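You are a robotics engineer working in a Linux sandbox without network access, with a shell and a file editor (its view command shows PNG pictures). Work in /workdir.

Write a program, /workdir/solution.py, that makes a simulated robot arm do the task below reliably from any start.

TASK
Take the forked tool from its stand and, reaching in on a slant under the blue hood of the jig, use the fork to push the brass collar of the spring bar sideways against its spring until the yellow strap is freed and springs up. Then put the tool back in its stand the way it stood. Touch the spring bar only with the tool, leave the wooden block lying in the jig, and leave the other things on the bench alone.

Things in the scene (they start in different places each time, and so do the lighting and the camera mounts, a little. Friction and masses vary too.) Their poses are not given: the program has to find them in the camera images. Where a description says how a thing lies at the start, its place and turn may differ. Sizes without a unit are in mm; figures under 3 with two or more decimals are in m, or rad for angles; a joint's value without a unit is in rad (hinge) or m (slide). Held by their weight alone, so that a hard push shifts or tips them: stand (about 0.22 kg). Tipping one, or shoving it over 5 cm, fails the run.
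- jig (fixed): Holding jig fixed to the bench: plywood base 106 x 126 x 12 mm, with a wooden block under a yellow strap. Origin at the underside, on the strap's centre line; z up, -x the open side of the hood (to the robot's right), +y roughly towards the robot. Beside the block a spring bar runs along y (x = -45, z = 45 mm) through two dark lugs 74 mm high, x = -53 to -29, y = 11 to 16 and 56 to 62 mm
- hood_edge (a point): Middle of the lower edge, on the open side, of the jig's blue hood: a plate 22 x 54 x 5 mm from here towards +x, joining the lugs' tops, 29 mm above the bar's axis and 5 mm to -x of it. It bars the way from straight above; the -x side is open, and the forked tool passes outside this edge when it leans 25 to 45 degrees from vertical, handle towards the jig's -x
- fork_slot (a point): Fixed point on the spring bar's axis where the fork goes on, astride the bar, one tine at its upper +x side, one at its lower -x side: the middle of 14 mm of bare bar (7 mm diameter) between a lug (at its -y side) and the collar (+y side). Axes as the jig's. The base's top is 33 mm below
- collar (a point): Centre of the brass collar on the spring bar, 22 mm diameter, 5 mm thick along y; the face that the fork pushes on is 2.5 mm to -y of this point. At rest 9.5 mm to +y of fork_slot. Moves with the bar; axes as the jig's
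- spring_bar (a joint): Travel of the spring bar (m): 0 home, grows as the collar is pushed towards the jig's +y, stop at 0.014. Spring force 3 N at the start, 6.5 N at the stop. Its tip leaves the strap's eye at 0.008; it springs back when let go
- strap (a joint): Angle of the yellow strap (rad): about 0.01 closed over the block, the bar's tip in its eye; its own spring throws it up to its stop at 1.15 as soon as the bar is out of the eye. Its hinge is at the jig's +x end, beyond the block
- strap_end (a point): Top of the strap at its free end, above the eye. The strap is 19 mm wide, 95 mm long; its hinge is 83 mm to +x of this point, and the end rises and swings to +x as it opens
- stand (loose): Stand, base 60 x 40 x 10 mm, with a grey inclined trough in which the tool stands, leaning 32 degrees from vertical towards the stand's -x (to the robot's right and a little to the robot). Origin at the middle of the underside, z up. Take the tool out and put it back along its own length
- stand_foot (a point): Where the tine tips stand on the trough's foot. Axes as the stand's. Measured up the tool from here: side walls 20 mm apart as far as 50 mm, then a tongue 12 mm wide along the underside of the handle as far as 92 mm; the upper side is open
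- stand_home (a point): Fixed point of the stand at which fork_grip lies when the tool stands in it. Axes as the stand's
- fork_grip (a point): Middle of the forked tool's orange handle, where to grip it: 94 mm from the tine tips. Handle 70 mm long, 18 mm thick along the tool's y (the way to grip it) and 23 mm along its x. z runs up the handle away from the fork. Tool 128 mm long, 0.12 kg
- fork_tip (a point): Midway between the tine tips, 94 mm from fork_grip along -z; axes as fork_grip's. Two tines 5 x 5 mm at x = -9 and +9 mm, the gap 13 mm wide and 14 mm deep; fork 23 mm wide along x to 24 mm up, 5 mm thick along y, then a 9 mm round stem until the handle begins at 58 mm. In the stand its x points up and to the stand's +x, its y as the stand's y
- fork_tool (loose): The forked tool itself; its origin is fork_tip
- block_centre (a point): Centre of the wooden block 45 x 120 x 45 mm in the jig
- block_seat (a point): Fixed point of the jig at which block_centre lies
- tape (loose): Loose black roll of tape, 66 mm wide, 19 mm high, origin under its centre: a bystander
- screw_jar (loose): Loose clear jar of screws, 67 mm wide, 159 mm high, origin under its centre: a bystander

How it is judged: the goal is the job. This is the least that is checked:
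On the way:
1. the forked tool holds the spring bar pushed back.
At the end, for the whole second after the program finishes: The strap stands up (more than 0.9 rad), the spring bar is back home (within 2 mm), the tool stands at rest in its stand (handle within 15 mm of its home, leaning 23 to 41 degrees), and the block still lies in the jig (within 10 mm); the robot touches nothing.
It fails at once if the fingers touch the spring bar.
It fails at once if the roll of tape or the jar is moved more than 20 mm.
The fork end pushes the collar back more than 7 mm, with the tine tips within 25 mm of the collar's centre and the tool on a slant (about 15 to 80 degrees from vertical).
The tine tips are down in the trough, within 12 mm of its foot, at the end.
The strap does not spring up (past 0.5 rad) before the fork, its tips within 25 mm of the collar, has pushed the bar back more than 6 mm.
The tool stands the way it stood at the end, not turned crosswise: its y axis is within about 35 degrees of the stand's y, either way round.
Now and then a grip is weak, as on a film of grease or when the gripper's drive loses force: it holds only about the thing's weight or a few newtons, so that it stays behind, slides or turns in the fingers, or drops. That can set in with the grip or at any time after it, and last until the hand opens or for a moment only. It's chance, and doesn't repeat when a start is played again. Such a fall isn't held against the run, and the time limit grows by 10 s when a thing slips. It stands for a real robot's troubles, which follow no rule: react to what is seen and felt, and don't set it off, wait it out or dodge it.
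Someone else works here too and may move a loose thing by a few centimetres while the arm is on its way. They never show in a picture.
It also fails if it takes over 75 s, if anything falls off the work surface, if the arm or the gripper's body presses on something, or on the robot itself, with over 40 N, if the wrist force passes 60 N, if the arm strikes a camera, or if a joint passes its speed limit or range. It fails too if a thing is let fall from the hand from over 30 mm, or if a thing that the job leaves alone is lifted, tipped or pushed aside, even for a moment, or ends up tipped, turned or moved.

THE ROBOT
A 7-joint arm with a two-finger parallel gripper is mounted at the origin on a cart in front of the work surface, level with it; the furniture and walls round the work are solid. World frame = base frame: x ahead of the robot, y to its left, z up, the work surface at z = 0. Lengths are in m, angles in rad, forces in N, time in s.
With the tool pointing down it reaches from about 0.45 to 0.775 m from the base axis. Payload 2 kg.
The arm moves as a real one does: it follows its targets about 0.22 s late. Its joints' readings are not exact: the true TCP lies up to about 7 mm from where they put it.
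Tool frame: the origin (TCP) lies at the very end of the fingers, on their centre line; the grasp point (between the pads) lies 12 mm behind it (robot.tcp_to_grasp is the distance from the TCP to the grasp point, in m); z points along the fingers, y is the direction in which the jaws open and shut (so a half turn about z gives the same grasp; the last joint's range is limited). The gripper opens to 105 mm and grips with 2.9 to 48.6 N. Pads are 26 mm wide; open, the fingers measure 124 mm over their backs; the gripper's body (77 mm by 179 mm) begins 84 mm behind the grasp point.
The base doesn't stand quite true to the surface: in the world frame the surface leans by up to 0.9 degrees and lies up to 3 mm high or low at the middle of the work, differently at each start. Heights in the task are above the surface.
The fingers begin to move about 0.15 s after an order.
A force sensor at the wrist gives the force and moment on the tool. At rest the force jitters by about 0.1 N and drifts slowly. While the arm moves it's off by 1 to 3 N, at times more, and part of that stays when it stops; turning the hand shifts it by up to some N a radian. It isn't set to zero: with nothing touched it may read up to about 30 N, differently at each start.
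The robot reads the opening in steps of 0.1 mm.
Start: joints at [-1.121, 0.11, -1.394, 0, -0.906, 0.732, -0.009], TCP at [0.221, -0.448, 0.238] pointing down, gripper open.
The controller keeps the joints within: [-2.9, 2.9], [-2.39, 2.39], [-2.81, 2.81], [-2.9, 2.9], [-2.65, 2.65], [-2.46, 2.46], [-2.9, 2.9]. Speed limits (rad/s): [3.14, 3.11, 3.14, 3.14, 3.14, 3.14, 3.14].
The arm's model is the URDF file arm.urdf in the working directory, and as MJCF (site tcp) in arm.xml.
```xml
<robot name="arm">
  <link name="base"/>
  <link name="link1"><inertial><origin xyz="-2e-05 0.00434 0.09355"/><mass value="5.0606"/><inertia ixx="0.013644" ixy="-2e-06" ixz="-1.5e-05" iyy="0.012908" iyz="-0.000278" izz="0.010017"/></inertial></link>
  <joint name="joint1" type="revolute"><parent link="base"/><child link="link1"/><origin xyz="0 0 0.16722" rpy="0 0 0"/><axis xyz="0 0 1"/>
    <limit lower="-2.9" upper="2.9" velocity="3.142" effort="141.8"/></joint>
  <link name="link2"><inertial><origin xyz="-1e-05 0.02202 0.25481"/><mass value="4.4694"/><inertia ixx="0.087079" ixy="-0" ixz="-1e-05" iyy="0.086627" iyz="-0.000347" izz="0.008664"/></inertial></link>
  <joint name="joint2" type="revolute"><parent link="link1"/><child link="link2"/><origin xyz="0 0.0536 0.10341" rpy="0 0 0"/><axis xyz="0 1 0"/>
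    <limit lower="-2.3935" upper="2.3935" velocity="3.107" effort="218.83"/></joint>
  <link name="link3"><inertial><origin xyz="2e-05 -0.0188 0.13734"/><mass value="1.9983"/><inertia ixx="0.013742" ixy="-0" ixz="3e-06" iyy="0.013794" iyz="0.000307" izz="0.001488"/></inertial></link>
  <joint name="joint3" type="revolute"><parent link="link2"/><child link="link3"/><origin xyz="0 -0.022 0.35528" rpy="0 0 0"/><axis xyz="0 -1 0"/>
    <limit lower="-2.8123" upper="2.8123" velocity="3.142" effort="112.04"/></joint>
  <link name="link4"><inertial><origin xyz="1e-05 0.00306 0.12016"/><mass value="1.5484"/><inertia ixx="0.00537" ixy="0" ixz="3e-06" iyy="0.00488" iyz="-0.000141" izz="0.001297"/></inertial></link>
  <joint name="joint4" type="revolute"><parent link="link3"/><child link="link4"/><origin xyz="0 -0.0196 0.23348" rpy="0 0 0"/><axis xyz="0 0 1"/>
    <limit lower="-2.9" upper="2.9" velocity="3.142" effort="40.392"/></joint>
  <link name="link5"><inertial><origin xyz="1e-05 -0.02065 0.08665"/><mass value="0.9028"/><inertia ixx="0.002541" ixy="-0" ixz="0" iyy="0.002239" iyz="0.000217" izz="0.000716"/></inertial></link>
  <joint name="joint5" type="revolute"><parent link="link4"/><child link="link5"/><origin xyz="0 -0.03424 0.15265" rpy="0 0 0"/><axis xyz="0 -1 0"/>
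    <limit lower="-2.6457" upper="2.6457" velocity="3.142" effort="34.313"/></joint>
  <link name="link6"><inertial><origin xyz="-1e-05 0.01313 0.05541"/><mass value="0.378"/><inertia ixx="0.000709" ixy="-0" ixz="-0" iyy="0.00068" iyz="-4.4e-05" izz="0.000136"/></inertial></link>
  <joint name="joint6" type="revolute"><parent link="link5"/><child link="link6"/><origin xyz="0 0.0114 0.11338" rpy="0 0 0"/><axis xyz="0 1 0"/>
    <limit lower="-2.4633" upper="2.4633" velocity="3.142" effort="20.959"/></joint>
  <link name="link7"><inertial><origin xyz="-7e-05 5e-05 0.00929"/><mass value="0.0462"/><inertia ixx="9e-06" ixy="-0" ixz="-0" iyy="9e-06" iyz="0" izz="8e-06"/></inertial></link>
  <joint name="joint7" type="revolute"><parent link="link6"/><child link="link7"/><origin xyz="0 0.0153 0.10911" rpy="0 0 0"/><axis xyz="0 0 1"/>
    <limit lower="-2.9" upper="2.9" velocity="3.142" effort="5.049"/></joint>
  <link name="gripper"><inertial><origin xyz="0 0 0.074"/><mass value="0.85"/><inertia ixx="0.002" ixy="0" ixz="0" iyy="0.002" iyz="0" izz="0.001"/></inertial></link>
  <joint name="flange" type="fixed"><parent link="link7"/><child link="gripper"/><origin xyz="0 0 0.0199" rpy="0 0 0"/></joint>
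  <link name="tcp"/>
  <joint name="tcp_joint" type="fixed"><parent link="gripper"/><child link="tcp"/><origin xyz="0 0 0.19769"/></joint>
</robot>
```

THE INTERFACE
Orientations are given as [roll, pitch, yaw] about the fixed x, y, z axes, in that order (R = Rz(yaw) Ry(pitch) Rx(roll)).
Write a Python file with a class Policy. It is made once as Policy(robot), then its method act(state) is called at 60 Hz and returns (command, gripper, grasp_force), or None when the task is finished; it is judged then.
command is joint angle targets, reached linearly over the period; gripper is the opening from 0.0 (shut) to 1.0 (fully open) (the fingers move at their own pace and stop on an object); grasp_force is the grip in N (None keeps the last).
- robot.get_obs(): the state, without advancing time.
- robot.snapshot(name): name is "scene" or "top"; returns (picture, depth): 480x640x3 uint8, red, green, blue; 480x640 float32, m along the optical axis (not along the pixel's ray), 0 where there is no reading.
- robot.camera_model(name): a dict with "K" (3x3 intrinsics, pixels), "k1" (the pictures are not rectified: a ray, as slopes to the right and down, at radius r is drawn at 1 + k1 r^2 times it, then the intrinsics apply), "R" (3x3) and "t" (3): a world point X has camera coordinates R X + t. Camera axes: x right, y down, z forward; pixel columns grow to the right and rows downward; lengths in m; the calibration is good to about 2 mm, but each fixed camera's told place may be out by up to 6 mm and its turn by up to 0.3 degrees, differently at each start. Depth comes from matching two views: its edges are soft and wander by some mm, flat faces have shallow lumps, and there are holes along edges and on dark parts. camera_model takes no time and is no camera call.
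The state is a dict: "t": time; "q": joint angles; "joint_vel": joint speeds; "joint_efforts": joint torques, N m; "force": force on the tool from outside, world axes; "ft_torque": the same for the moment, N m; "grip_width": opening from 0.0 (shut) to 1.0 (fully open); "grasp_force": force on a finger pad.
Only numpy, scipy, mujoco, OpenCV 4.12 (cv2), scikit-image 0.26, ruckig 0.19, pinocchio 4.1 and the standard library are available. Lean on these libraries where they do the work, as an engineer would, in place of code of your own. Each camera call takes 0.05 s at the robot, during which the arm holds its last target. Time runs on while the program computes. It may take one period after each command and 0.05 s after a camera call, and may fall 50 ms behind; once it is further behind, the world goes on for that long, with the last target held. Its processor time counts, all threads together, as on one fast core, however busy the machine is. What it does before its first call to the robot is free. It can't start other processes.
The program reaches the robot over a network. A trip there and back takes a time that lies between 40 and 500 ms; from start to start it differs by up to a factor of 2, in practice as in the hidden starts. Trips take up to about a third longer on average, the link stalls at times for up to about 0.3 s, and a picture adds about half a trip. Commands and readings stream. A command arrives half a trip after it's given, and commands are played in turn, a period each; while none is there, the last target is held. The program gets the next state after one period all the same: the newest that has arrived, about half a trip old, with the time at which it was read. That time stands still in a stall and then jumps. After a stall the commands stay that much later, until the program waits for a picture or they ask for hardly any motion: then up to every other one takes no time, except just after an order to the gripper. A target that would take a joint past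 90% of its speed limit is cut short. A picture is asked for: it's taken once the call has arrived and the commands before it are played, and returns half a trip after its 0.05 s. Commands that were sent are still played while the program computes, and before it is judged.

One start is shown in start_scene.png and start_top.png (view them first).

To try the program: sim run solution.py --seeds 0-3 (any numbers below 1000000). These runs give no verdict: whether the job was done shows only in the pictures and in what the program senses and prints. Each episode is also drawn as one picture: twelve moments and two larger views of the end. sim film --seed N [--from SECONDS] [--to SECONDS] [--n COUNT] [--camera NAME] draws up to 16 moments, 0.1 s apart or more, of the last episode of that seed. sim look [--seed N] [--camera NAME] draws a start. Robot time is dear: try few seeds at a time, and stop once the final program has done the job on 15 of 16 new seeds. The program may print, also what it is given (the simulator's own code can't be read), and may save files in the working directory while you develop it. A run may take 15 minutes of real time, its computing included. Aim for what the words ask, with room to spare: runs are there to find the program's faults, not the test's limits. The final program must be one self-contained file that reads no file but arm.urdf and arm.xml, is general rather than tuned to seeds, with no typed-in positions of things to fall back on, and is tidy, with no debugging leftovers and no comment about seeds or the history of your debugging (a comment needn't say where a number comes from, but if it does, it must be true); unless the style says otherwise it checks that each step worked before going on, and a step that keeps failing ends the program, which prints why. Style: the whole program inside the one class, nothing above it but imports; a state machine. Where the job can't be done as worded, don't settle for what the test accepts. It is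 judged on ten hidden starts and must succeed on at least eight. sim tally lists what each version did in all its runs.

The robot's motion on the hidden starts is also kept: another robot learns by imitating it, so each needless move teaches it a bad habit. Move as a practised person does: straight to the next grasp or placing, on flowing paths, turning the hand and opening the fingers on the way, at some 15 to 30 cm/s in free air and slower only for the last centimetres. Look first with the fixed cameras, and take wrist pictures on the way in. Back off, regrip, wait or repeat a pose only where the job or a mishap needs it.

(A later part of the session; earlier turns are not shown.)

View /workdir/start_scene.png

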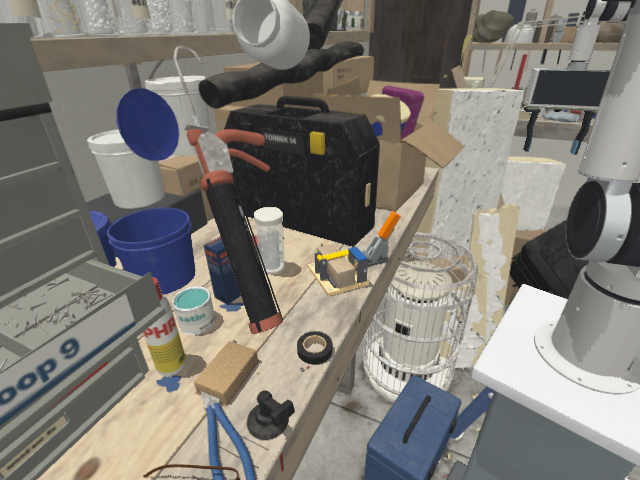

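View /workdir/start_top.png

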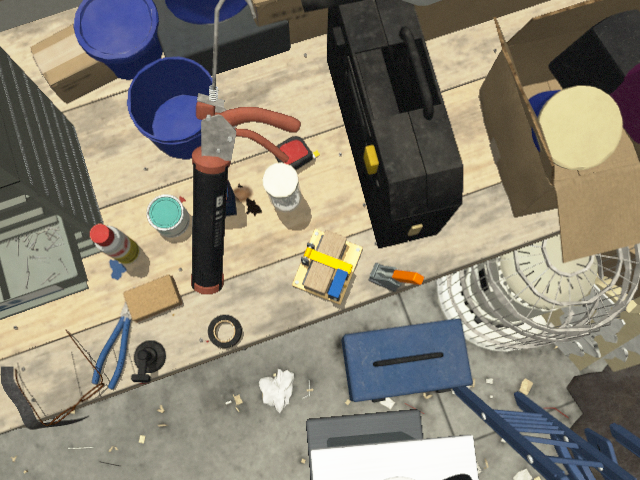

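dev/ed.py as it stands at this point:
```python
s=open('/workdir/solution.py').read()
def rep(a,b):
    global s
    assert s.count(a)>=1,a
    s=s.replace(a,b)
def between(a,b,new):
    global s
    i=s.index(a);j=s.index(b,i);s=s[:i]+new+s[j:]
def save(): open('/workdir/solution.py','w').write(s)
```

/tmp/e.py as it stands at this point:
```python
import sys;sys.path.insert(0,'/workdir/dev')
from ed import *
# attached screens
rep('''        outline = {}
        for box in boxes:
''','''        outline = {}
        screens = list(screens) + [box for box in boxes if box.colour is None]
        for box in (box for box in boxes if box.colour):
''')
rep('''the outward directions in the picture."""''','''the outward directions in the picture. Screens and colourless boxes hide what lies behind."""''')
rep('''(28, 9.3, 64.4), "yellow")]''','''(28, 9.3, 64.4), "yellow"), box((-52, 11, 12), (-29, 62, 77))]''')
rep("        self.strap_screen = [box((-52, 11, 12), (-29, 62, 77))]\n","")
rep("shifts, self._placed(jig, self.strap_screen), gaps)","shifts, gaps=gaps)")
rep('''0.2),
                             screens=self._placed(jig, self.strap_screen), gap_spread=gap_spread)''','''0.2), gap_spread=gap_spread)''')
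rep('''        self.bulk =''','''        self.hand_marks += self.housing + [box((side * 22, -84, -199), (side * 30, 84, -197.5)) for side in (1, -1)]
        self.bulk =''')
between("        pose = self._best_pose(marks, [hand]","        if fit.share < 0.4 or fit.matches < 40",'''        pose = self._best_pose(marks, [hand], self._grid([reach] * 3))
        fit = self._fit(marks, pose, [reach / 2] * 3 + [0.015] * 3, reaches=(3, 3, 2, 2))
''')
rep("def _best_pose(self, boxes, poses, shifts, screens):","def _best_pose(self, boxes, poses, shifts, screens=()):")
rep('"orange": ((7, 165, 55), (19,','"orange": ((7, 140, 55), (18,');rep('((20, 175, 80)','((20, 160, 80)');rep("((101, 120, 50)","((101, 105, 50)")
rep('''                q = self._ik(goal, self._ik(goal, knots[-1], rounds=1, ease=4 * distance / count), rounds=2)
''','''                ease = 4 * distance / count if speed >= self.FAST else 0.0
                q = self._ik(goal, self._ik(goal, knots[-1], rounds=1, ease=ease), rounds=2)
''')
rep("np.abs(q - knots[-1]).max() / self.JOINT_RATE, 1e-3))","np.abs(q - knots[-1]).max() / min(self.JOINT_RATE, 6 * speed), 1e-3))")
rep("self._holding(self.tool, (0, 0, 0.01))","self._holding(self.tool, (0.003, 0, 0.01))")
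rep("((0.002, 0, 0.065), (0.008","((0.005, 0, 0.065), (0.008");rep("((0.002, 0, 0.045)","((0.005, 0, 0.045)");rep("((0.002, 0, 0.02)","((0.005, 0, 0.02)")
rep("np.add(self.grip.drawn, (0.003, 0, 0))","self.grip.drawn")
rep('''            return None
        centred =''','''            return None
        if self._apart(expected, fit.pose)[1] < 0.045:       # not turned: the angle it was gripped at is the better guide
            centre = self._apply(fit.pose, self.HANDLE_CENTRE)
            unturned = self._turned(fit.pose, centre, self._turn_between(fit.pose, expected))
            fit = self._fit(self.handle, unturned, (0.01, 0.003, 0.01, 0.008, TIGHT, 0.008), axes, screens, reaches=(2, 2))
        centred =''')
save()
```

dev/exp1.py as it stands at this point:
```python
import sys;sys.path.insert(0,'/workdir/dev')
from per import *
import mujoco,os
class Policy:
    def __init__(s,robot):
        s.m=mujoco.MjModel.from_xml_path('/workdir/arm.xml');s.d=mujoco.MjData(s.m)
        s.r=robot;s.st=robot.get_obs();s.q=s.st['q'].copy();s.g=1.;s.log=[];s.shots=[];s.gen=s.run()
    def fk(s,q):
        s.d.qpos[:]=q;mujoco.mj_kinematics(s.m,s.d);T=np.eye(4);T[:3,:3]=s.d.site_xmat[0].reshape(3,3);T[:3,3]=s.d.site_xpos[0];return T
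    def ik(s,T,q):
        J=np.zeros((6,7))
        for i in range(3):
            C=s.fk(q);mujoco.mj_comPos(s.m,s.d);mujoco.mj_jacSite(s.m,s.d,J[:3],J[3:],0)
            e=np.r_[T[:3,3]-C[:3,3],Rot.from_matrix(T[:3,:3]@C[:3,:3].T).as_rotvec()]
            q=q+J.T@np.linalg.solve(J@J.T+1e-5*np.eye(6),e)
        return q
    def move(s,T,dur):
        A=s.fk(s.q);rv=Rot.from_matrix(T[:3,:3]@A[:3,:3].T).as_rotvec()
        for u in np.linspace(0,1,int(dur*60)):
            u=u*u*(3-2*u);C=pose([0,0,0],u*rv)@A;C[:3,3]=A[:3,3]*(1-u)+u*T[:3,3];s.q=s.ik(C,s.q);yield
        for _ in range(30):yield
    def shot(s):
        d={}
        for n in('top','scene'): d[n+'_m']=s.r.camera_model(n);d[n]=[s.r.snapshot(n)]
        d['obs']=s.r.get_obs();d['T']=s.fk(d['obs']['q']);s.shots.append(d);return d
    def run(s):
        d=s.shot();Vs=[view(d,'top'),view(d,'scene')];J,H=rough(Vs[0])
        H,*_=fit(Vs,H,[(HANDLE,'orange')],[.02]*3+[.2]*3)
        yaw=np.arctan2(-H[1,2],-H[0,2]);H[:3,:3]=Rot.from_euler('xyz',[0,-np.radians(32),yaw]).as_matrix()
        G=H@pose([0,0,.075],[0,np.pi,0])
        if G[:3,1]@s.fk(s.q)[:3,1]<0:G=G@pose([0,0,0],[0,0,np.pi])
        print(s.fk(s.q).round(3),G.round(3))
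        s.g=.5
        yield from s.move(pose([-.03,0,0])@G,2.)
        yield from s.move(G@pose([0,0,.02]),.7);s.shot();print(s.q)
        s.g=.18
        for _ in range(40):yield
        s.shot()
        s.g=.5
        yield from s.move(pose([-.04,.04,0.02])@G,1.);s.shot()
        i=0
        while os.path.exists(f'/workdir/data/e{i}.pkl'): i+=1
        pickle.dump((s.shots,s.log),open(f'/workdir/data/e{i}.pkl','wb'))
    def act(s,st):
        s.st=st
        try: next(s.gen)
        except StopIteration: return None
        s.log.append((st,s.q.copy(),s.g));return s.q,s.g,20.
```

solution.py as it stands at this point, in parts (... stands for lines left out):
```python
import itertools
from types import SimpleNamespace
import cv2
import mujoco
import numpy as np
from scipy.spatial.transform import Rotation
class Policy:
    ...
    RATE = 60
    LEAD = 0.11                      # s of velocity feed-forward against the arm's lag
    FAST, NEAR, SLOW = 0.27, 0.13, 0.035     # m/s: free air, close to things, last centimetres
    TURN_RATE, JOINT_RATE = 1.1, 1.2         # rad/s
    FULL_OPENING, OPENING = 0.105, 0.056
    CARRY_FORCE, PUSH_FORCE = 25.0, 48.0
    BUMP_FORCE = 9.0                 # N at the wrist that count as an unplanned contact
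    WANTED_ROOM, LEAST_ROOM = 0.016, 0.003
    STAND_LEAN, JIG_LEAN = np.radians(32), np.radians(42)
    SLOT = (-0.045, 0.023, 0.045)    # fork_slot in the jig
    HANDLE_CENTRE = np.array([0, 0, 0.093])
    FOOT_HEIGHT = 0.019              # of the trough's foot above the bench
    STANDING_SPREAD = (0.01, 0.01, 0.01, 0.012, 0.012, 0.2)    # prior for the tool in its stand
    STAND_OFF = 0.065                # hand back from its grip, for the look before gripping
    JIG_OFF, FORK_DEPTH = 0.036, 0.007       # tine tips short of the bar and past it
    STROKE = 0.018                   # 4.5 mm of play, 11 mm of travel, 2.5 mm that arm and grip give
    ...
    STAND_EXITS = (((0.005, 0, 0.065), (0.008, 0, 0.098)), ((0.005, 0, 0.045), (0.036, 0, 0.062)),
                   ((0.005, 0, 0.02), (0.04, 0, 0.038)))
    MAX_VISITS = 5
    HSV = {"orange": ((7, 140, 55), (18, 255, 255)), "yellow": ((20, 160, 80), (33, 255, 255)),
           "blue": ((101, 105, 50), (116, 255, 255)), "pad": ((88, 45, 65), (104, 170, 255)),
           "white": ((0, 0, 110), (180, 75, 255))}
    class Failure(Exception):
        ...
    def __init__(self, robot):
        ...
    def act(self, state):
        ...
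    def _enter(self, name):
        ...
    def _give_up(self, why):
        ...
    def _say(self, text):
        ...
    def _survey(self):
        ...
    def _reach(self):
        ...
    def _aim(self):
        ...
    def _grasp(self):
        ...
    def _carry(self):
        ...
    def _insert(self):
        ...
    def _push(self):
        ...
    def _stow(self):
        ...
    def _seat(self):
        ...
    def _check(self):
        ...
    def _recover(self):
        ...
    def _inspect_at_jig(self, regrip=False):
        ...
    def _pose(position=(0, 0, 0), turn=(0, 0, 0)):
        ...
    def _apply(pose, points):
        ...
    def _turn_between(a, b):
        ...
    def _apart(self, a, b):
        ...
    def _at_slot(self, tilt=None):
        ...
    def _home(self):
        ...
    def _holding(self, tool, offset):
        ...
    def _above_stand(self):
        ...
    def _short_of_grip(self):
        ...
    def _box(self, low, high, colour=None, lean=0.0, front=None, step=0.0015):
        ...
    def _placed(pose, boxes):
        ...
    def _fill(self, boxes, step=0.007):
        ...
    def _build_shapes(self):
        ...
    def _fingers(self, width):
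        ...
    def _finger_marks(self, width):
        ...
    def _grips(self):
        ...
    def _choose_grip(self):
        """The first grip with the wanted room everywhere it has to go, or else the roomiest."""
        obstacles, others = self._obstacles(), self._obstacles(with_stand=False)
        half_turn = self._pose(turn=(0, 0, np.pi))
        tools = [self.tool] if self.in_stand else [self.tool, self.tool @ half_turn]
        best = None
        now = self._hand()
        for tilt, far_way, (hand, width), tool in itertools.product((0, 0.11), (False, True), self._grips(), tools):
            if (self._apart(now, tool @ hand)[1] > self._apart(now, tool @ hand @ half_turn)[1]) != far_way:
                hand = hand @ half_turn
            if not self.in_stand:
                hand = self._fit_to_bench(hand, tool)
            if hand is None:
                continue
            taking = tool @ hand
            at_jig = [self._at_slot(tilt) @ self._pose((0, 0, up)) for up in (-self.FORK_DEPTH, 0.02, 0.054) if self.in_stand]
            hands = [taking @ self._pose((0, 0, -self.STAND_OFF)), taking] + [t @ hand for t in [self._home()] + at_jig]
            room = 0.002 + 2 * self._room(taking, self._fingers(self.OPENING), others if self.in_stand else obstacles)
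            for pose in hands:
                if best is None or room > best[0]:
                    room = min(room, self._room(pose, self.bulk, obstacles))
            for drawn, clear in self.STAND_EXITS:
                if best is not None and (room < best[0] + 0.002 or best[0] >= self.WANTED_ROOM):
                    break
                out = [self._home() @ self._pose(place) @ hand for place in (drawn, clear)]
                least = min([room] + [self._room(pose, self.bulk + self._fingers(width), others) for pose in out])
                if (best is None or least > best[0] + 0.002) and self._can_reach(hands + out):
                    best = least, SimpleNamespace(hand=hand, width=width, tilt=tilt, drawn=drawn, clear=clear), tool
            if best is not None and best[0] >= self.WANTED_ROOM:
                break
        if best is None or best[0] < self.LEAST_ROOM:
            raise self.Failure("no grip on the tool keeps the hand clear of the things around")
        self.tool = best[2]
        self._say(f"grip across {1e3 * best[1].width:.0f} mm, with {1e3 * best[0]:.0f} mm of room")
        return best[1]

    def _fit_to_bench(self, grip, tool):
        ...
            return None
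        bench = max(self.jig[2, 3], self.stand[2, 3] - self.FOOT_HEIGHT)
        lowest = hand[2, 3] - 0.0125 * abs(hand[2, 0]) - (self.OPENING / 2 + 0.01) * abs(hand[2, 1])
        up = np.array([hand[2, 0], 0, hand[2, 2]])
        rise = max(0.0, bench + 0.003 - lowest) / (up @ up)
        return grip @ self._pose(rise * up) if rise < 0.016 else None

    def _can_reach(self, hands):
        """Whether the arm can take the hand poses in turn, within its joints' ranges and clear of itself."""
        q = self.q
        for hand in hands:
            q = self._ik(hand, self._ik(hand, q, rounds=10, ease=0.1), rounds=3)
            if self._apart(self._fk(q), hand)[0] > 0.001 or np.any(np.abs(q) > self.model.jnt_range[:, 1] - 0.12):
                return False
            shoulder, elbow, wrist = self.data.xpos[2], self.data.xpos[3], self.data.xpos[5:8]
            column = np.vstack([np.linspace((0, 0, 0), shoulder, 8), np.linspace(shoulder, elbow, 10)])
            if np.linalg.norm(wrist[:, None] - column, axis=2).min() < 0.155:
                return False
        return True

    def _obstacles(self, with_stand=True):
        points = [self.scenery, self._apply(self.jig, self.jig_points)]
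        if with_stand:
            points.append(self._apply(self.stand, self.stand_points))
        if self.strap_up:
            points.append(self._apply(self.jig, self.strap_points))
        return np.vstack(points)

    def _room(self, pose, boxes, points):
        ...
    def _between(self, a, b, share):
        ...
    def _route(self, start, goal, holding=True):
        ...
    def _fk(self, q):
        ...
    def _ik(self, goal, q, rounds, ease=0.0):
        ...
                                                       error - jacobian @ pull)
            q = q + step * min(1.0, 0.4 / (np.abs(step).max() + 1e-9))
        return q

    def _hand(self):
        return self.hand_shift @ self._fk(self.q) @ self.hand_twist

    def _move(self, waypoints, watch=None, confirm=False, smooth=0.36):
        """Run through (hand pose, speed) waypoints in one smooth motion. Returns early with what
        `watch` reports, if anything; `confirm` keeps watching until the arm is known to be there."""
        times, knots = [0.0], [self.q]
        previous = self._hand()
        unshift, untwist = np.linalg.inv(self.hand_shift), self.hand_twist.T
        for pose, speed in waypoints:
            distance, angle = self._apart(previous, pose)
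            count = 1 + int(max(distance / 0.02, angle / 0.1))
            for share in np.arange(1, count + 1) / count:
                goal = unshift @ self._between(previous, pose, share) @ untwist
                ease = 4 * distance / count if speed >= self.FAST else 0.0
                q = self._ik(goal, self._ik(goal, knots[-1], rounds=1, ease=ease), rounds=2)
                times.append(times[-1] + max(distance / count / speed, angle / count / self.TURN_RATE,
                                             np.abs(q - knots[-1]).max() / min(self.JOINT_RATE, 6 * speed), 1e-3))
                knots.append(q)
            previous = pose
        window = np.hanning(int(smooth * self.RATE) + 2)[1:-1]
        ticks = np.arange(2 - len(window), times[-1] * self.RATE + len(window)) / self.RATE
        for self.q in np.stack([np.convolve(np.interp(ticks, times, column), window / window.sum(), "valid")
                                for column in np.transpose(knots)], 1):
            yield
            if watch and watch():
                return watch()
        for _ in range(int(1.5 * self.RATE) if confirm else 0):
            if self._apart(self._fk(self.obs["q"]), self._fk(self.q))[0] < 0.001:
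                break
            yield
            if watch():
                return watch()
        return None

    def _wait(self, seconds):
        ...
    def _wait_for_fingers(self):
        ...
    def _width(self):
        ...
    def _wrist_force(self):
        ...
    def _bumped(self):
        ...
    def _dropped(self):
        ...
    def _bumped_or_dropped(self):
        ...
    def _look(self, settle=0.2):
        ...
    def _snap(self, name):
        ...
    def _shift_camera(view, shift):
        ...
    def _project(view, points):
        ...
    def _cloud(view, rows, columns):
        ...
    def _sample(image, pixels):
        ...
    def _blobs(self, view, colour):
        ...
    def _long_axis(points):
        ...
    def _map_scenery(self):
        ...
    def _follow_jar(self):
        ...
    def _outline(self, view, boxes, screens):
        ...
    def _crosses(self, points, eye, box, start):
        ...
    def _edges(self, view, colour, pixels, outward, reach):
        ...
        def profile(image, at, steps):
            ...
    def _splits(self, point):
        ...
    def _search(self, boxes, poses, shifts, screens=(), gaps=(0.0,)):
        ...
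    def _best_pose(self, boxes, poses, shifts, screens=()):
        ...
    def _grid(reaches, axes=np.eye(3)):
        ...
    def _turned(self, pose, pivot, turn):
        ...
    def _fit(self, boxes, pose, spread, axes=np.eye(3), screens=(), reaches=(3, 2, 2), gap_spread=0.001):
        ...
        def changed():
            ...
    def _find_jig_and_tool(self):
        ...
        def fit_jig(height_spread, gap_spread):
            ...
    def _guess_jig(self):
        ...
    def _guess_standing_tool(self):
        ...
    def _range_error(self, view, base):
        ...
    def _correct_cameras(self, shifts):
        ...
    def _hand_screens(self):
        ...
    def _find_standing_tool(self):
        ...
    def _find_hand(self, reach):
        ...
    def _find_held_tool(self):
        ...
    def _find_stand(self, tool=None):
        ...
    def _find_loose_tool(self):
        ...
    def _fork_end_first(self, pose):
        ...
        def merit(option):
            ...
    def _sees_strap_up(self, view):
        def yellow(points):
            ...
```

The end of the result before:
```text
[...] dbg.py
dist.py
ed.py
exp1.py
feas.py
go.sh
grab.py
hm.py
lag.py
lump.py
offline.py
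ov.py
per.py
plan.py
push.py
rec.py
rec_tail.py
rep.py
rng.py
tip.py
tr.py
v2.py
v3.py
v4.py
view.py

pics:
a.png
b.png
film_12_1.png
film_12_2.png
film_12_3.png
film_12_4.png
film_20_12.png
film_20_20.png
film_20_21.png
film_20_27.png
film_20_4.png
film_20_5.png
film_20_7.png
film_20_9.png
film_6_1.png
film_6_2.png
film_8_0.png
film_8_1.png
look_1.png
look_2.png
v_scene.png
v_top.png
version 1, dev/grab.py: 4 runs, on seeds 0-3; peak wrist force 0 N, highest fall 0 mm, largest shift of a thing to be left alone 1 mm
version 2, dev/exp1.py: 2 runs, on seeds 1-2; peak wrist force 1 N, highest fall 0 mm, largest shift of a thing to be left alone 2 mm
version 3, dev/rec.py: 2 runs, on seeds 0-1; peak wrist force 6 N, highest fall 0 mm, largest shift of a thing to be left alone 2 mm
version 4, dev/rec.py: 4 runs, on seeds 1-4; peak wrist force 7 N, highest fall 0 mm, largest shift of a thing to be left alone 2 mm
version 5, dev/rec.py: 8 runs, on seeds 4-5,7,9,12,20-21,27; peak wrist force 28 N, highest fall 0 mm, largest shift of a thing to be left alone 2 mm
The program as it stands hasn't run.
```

```bash
cd /workdir && sed -n 1000,1040p solution.py; cat dev/offline.py; python3 dev/plan.py 2>&1 | tail -30
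```

View /workdir/pics/film_20_12.png

```text
            side = np.cross((0, 0, 1), axis)
            side /= np.linalg.norm(side)
            lying = self._pose(centre)
            lying[:3, :3] = np.c_[side, np.cross(axis, side), axis]
            poses = [lying @ self._pose(turn=(pitch, 0, 0)) @ self._pose(turn=(0, 0, roll)) @ self._pose(-self.HANDLE_CENTRE)
                     for pitch in (-0.6, -0.3, 0, 0.3, 0.6) for roll in (0, np.pi / 2)]
            pose = self._best_pose(self.handle, poses, self._grid((0.016, 0.016, 0.02)), screens)
            for _ in range(2):
                fit = self._fit(self.handle, pose, spread[:5] + (0.03,), pose[:3, :3], screens)
                pose = fit.pose
            if fit.share < 0.4:
                return False
            fit.pose = self._fork_end_first(pose)
        self.tool = fit.pose
        self._find_stand(self.tool)
        offset = np.linalg.inv(self._home()) @ self.tool
        self.in_stand = np.linalg.norm(offset[:3, 3]) < 0.011 and offset[2, 2] > np.cos(0.15) and abs(offset[1, 1]) > 0.87
        if self.in_stand and offset[1, 1] < 0:
            self.tool = self.tool @ self._pose(turn=(0, 0, np.pi))
        return True

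    def _fork_end_first(self, pose):
        """The handle looks the same from both ends: pick the pose that has the grey fork where it should."""
        stem = np.outer(np.linspace(0.016, 0.054, 20), (0, 0, 1))
        swapped = self._turned(pose, self._apply(pose, self.HANDLE_CENTRE), np.pi * pose[:3, 0])

        def merit(option):
            points = self._apply(option, stem)
            grey = np.mean([self._sample(v.masks["grey"], self._project(v, points)[None]) for v in self.views])
            return grey + option[2, 2] - 2 * (points[:, 2].min() < self.jig[2, 3] - 0.01)

        return max(pose, swapped, key=merit)

    def _sees_strap_up(self, view):
        def yellow(points):
            return self._sample(view.masks["yellow"], self._project(view, self._apply(self.jig, points))[None]).mean()

        closed = np.array([(x, 0, 0.064) for x in np.linspace(-0.044, -0.02, 10)])
        return yellow(closed) < 0.3 and yellow(self.strap_points) > 0.35
import sys,pickle,time,numpy as np,cv2
sys.path.insert(0,'/workdir')
from solution import Policy
from scipy.spatial.transform import Rotation as Rot
np.set_printoptions(precision=2,suppress=True,linewidth=200)
class R:
    tcp_to_grasp=.012
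    def __init__(s,d): s.d=d
    def get_obs(s): return s.d['obs']
    def camera_model(s,n): return s.d[n+'_m']
    def snapshot(s,n): return s.d[n][0]
def run(g):
    try:
        while 1: next(g)
    except StopIteration as e: return e.value
def pp(T): return f"{T[:3,3]*1e3} {Rot.from_matrix(T[:3,:3]).as_euler('xyz',True)}"
def spy(P):
    f=P._fit
    def g(b,*a,**k):
        t=time.time();r=f(b,*a,**k);print('     fit',b[0].colour,pp(r.pose),'gap %.1f n %d share %.2f  %.0fms'%(r.gap*1e3,r.matches,r.share,1e3*(time.time()-t)));return r
    P._fit=g
if __name__=='__main__':
  for s in range(4):
    P=Policy(R(pickle.load(open(f'data/g{s}.pkl','rb'))));spy(P);t=time.time();print(run(P._survey()),len(P.scenery),time.time()-t)
    t=time.time();P.grip=P._choose_grip();print(P.grip.hand[:3,2],time.time()-t);t=time.time();P._route(P._hand(),P._short_of_grip(),False);print(time.time()-t)
    print(pp(P.stand));t=time.time();P._find_stand(P.tool);print(time.time()-t)
  for s in range(2):
    E=pickle.load(open(f'data/e{s}.pkl','rb'))[0];P=Policy(R(E[0]));run(P._survey());spy(P)
    for k in(1,3):
      P.robot.d=E[k];run(P._look());P.q=P.obs['q'];P.hand_shift=np.eye(4);P.hand_twist=np.eye(4);print(P._find_hand(.018),pp(P.hand_shift),pp(P.hand_twist),P._find_standing_tool())
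4 0.023 [ 0.   -0.26 -0.97] 0.098 0 518mm 2.2s room  27 |  65mm 1.0s room  44 | 170mm 1.3s room  44 |  61mm 0.9s room  83 | 152mm 1.3s room  72 t 0.13 0.02 vmax 0.83 [2.3  0.88 0.93 0.73 0.53] self 277
5 0.023 [ 0.   -0.39 -0.92] 0.098 0 545mm 2.4s room  15 |  65mm 1.0s room  97 | 194mm 1.6s room  18 |  61mm 0.9s room  17 | 171mm 1.6s room  17 t 0.09 0.03 vmax 1.20 [2.45 1.02 0.97 0.73 0.59] self 240
6 0.018 [ 0. -0. -1.] 0.098 0 405mm 1.8s room  66 |  65mm 1.0s room  48 | 219mm 1.5s room  45 |  61mm 0.9s room  20 | 199mm 1.4s room  20 t 0.03 0.03 vmax 0.96 [2.04 0.75 0.94 0.75 1.27] self 329
7 0.023 [ 0.   -0.26 -0.97] 0.098 0 494mm 2.1s room  20 |  65mm 1.0s room  66 | 191mm 1.4s room  23 |  61mm 0.9s room  19 | 175mm 1.4s room  19 t 0.08 0.03 vmax 0.63 [2.26 0.94 0.93 0.73 0.34] self 291
8 0.018 [ 0. -0. -1.] 0.098 0 426mm 1.9s room  52 |  65mm 1.0s room  59 | 253mm 1.6s room  22 |  61mm 0.9s room  20 | 233mm 1.6s room  20 t 0.05 0.05 vmax 1.01 [2.07 0.74 0.95 0.74 1.47] self 328
9 0.023 [ 0.   -0.26 -0.97] 0.098 0 441mm 2.0s room  22 |  65mm 1.0s room  71 | 173mm 1.4s room  61 |  61mm 0.9s room  37 | 155mm 1.4s room  37 t 0.25 0.05 vmax 1.20 [2.34 0.9  0.96 0.73 0.52] self 272
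10 0.023 [ 0.   -0.26 -0.97] 0.098 0 551mm 2.4s room  30 |  65mm 1.0s room  26 | 146mm 1.5s room  20 |  61mm 0.9s room  20 | 122mm 1.5s room  20 t 0.08 0.02 vmax 1.20 [2.22 0.89 0.93 0.73 0.54] self 304
11 0.023 [ 0.   -0.26 -0.97] 0.098 0 476mm 2.1s room  27 |  65mm 1.0s room  35 | 168mm 1.3s room  35 |  61mm 0.9s room  64 | 151mm 1.3s room  64 t 0.12 0.03 vmax 1.17 [2.27 0.89 0.92 0.73 0.51] self 283
12 0.023 [ 0.   -0.82 -0.57] 0.062 0.11 610mm 3.7s room  18 |  65mm 1.1s room  43 | 211mm 1.9s room  41 |  62mm 1.9s room 117 | 202mm 3.3s room  44 t 0.79 0.03 vmax 1.20 [2.94 2.23 0.94 0.73 3.16] self 109
13 0.023 [ 0.   -0.26 -0.97] 0.098 0 514mm 2.2s room  25 |  65mm 1.0s room  51 | 159mm 1.2s room  51 |  61mm 0.9s room  90 | 142mm 1.2s room  79 t 0.15 0.02 vmax 0.80 [2.35 0.88 0.93 0.73 0.47] self 263
14 0.023 [ 0.   -0.39 -0.92] 0.098 0 555mm 2.4s room  25 |  65mm 1.0s room  28 | 157mm 1.6s room  28 |  61mm 0.9s room  48 | 132mm 1.6s room  48 t 0.13 0.02 vmax 1.20 [2.3  0.99 0.92 0.73 0.63] self 279
15 0.023 [ 0.   -0.26 -0.97] 0.098 0 522mm 2.2s room  23 |  65mm 1.0s room  64 | 159mm 1.2s room  55 |  61mm 0.9s room  52 | 144mm 1.2s room  52 t 0.09 0.02 vmax 0.79 [2.29 0.93 0.94 0.73 0.41] self 279
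16 0.023 [ 0.   -0.26 -0.97] 0.098 0 517mm 2.2s room  22 |  65mm 1.0s room  57 | 171mm 1.3s room  57 |  61mm 0.9s room  74 | 154mm 1.3s room  74 t 0.16 0.02 vmax 1.14 [2.3  0.88 0.93 0.73 0.53] self 277
17 0.023 [ 0.   -0.26 -0.97] 0.098 0 387mm 1.8s room  22 |  65mm 1.0s room  60 | 275mm 1.7s room  60 |  61mm 0.9s room  75 | 255mm 1.6s room  65 t 0.12 0.05 vmax 0.55 [2.23 0.86 0.91 0.73 0.61] self 294
18 0.018 [ 0. -0. -1.] 0.098 0 402mm 1.8s room  69 |  65mm 1.0s room  53 | 311mm 1.8s room  42 |  61mm 0.9s room  50 | 290mm 1.8s room  42 t 0.03 0.05 vmax 0.97 [2.19 0.84 0.94 0.75 1.3 ] self 300
19 0.018 [ 0. -0. -1.] 0.098 0 477mm 2.1s room  44 |  65mm 1.0s room  42 | 208mm 1.4s room  42 |  61mm 0.9s room  59 | 187mm 1.4s room  57 t 0.05 0.04 vmax 0.96 [2.19 0.8  0.95 0.73 1.63] self 292
20 0.018 [ 0.5  -0.   -0.87] 0.098 0 485mm 2.1s room  57 |  65mm 1.0s room  18 | 162mm 1.2s room  18 |  61mm 0.9s room  27 | 143mm 1.2s room  27 t 0.15 0.02 vmax 0.73 [2.01 1.02 0.99 0.82 0.89] self 331
21 0.023 [ 0.   -0.26 -0.97] 0.098 0 477mm 2.1s room  20 |  65mm 1.0s room  60 | 156mm 1.2s room  42 |  61mm 0.9s room  21 | 142mm 1.2s room  21 t 0.16 0.02 vmax 0.86 [2.28 0.93 0.93 0.73 0.27] self 285
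22 0.018 [ 0. -0. -1.] 0.098 0 433mm 1.9s room  47 |  65mm 1.0s room  65 | 177mm 1.4s room  41 |  61mm 0.9s room  19 | 157mm 1.4s room  19 t 0.04 0.03 vmax 1.03 [2.12 0.75 0.95 0.73 1.55] self 317
23 0.018 [ 0. -0. -1.] 0.098 0 470mm 2.1s room  51 |  65mm 1.0s room  23 | 212mm 1.4s room  23 |  61mm 0.9s room  40 | 192mm 1.4s room  39 t 0.04 0.04 vmax 0.93 [2.13 0.8  0.95 0.74 1.5 ] self 310
24 0.023 [ 0.   -0.26 -0.97] 0.098 0 537mm 2.3s room  19 |  65mm 1.0s room  82 | 151mm 1.3s room  60 |  61mm 0.9s room  57 | 136mm 1.3s room  57 t 0.05 0.01 vmax 1.20 [2.34 0.92 0.97 0.73 0.41] self 272
25 0.018 [ 0. -0. -1.] 0.098 0 408mm 1.8s room  73 |  65mm 1.0s room  43 | 221mm 1.5s room  43 |  61mm 0.9s room  29 | 202mm 1.5s room  29 t 0.03 0.03 vmax 0.93 [2.01 0.72 0.95 0.75 1.24] self 328
26 0.018 [ 0.26 -0.   -0.97] 0.098 0 399mm 1.8s room  45 |  65mm 1.0s room  45 | 177mm 1.4s room  37 |  61mm 0.9s room  17 | 158mm 1.4s room  17 t 0.04 0.02 vmax 0.92 [2.04 0.87 0.96 0.77 1.13] self 336
27 0.023 [ 0.  -0.6 -0.8] 0.038 0 592mm 2.8s room  29 |  65mm 1.0s room  16 | 219mm 2.6s room  16 |  61mm 0.9s room 115 | 222mm 2.9s room  21 t 0.19 0.08 vmax 1.20 [2.67 1.15 0.93 0.73 1.96] self 149
```

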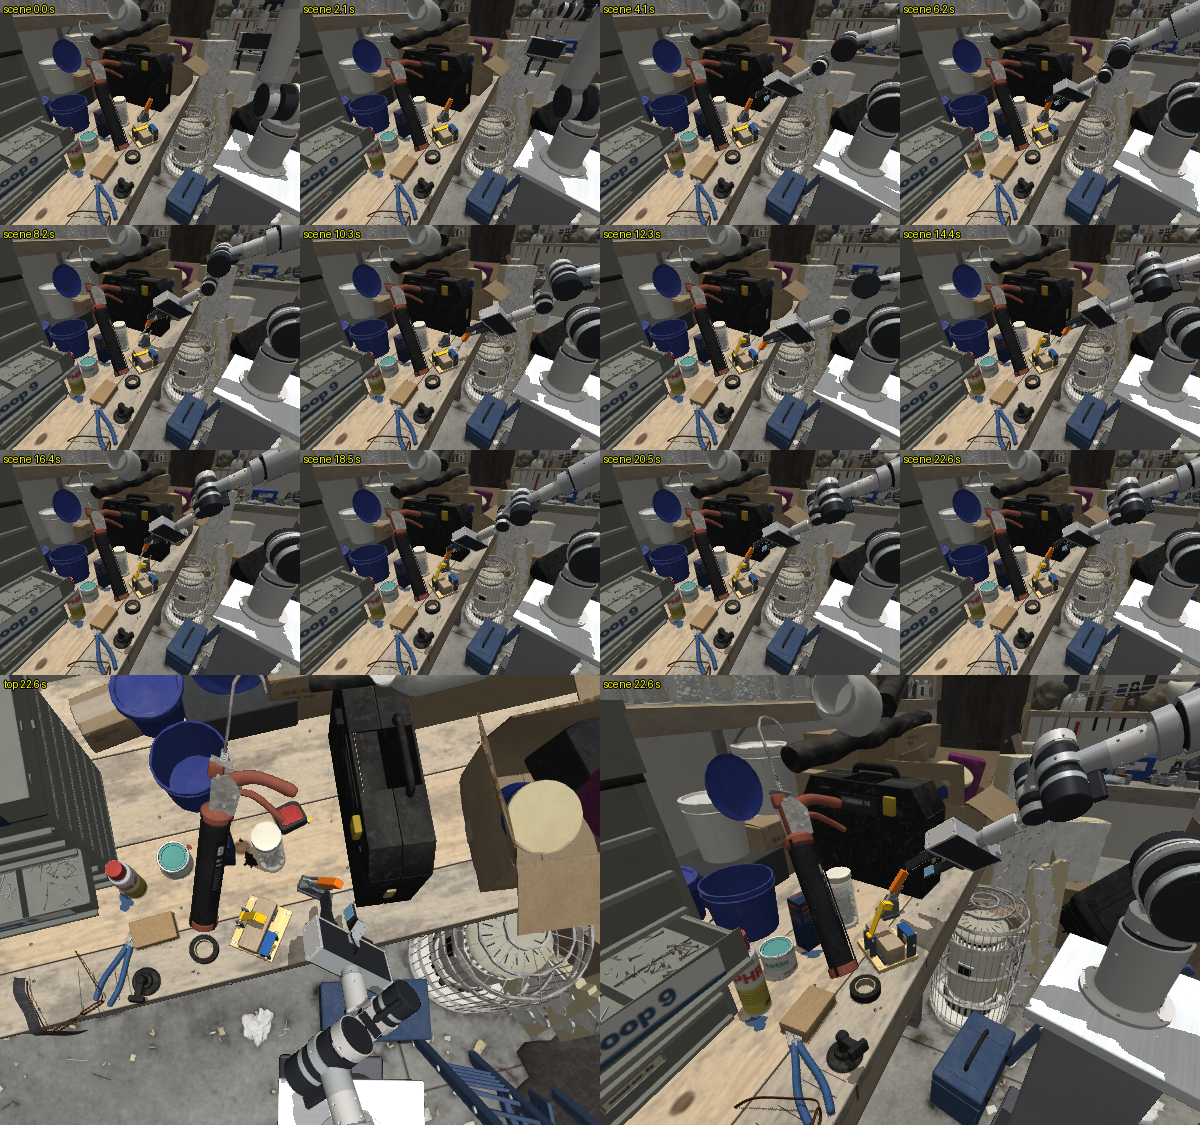

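```bash
cd /workdir && cat > /tmp/e.py <<'EOF'
import sys; sys.path.insert(0,'/workdir/dev')
from ed import *
rep("TIGHT","0.012")
between("    def _can_reach(self, hands):","    def _obstacles(",'''    def _can_reach(self, hands):
        """Whether the arm can take the hand poses in turn."""
        return all(map(self._is_safe, self._joint_path([(hand, self.FAST) for hand in hands])[1][1:]))

    def _is_safe(self, q, margin=0.12):
        """Whether the joints are within their ranges and the wrist is clear of the arm's column."""
        self._fk(q)
        shoulder, elbow, wrist = self.data.xpos[2], self.data.xpos[3], self.data.xpos[5:8]
        column = np.vstack([np.linspace((0, 0, 0), shoulder, 8), np.linspace(shoulder, elbow, 10)])
        return (np.all(np.abs(q) < self.model.jnt_range[:, 1] - margin)
                and np.linalg.norm(wrist[:, None] - column, axis=2).min() > 0.125 + margin / 4)

''')
between("    def _move(self, waypoints","        window = np.hanning",'''    def _joint_path(self, waypoints):
        """Times and joint angles along straight lines through (hand pose, speed) waypoints."""
        times, knots = [0.0], [self.q]
        previous = self._hand()
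        unshift, untwist = np.linalg.inv(self.hand_shift), self.hand_twist.T
        for pose, speed in waypoints:
            distance, angle = self._apart(previous, pose)
            count = 1 + int(max(distance / 0.02, angle / 0.1))
            for share in np.arange(1, count + 1) / count:
                goal = unshift @ self._between(previous, pose, share) @ untwist
                ease = 4 * distance / count if speed >= self.FAST else 0.0
                q = self._ik(goal, self._ik(goal, knots[-1], rounds=1, ease=ease), rounds=2)
                times.append(times[-1] + max(distance / count / speed, angle / count / self.TURN_RATE,
                                             np.abs(q - knots[-1]).max() / min(self.JOINT_RATE, 6 * speed), 1e-3))
                knots.append(q)
            previous = pose
        return times, knots

    def _move(self, waypoints, watch=None, confirm=False, smooth=0.36):
        """Run through (hand pose, speed) waypoints in one smooth motion. Returns early with what
        `watch` reports, if anything; `confirm` keeps watching until the arm is known to be there."""
        times, knots = self._joint_path(waypoints)
        if not all(self._is_safe(q, margin=0.02) for q in knots):
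            raise self.Failure("the way ahead is beyond the arm's range")
''')
rep('''            hands = [taking @ self._pose((0, 0, -self.STAND_OFF)), taking] + [t @ hand for t in [self._home()] + at_jig]
''','''            hands = [taking @ self._pose((0, 0, -self.STAND_OFF)), taking] + [t @ hand for t in [self._home()] + at_jig]
''')
rep("self._can_reach(hands + out)","self._can_reach(hands[:3] + out + hands[:2:-1])")
save()
EOF
python3 /tmp/e.py; python3 dev/plan.py 2>&1 | egrep '^(5|9|12|27|14|20) '; python3 - <<'EOF'
import sys; sys.path.insert(0,'/workdir/dev')
import pickle,numpy as np
np.set_printoptions(precision=2,suppress=True)
import mujoco
m=mujoco.MjModel.from_xml_path('/workdir/arm.xml');print(m.jnt_range.T)
for r in (10,12):
    sh,log,_=pickle.load(open(f'/workdir/data/r{r}.pkl','rb'))
    print(abs(np.array([l[1] for l in log])).max(0), sh[-1][4]['grip'])
EOF
```

```text
5 0.023 [ 0.   -0.39 -0.92] 0.098 0 545mm 2.4s room  15 |  65mm 1.0s room  97 | 194mm 1.6s room  18 |  61mm 0.9s room  17 | 171mm 1.6s room  17 t 0.14 0.03 vmax 1.20 [2.45 1.02 0.97 0.73 0.59] self 240
9 0.023 [ 0.   -0.26 -0.97] 0.098 0 441mm 2.0s room  22 |  65mm 1.0s room  71 | 173mm 1.4s room  61 |  61mm 0.9s room  37 | 155mm 1.4s room  37 t 0.16 0.02 vmax 1.20 [2.34 0.9  0.96 0.73 0.52] self 272
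12 0.023 [ 0.  -0.6 -0.8] 0.062 0.11 584mm 2.5s room  22 |  65mm 1.0s room  11 | 211mm 1.6s room  10 |  61mm 0.9s room 129 | 198mm 1.7s room  14 t 1.42 0.03 vmax 1.20 [2.65 0.98 0.91 0.73 0.51] self 159
14 0.023 [ 0.   -0.39 -0.92] 0.098 0 555mm 2.4s room  25 |  65mm 1.0s room  28 | 157mm 1.6s room  28 |  61mm 0.9s room  48 | 132mm 1.6s room  48 t 0.13 0.02 vmax 1.20 [2.3  0.99 0.92 0.73 0.63] self 279
20 0.018 [ 0.5  -0.   -0.87] 0.098 0 485mm 2.1s room  57 |  65mm 1.0s room  18 | 162mm 1.2s room  18 |  61mm 0.9s room  27 | 143mm 1.2s room  27 t 0.12 0.02 vmax 0.73 [2.01 1.02 0.99 0.82 0.89] self 331
27 0.023 [ 0.  -0.6 -0.8] 0.038 0 592mm 2.8s room  29 |  65mm 1.0s room  16 | 219mm 2.6s room  16 |  61mm 0.9s room 115 | 222mm 2.9s room  21 t 0.37 0.11 vmax 1.20 [2.67 1.15 0.93 0.73 1.96] self 149
[[-2.9  -2.39 -2.81 -2.9  -2.65 -2.46 -2.9 ]
 [ 2.9   2.39  2.81  2.9   2.65  2.46  2.9 ]]
[1.12 0.79 2.68 0.79 1.39 1.12 1.67] (array([[ 0.  ,  1.  ,  0.  , -0.  ],
       [ 0.71, -0.  , -0.7 , -0.01],
       [-0.7 ,  0.  , -0.71,  0.11],
       [ 0.  ,  0.  ,  0.  ,  1.  ]]), 0.023)
[1.12 0.7  2.68 1.13 0.91 0.73 1.48] (array([[ 0.  ,  1.  , -0.  ,  0.  ],
       [ 0.79, -0.  , -0.61, -0.01],
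       [-0.61,  0.  , -0.79,  0.11],
       [ 0.  ,  0.  ,  0.  ,  1.  ]]), 0.023)
```

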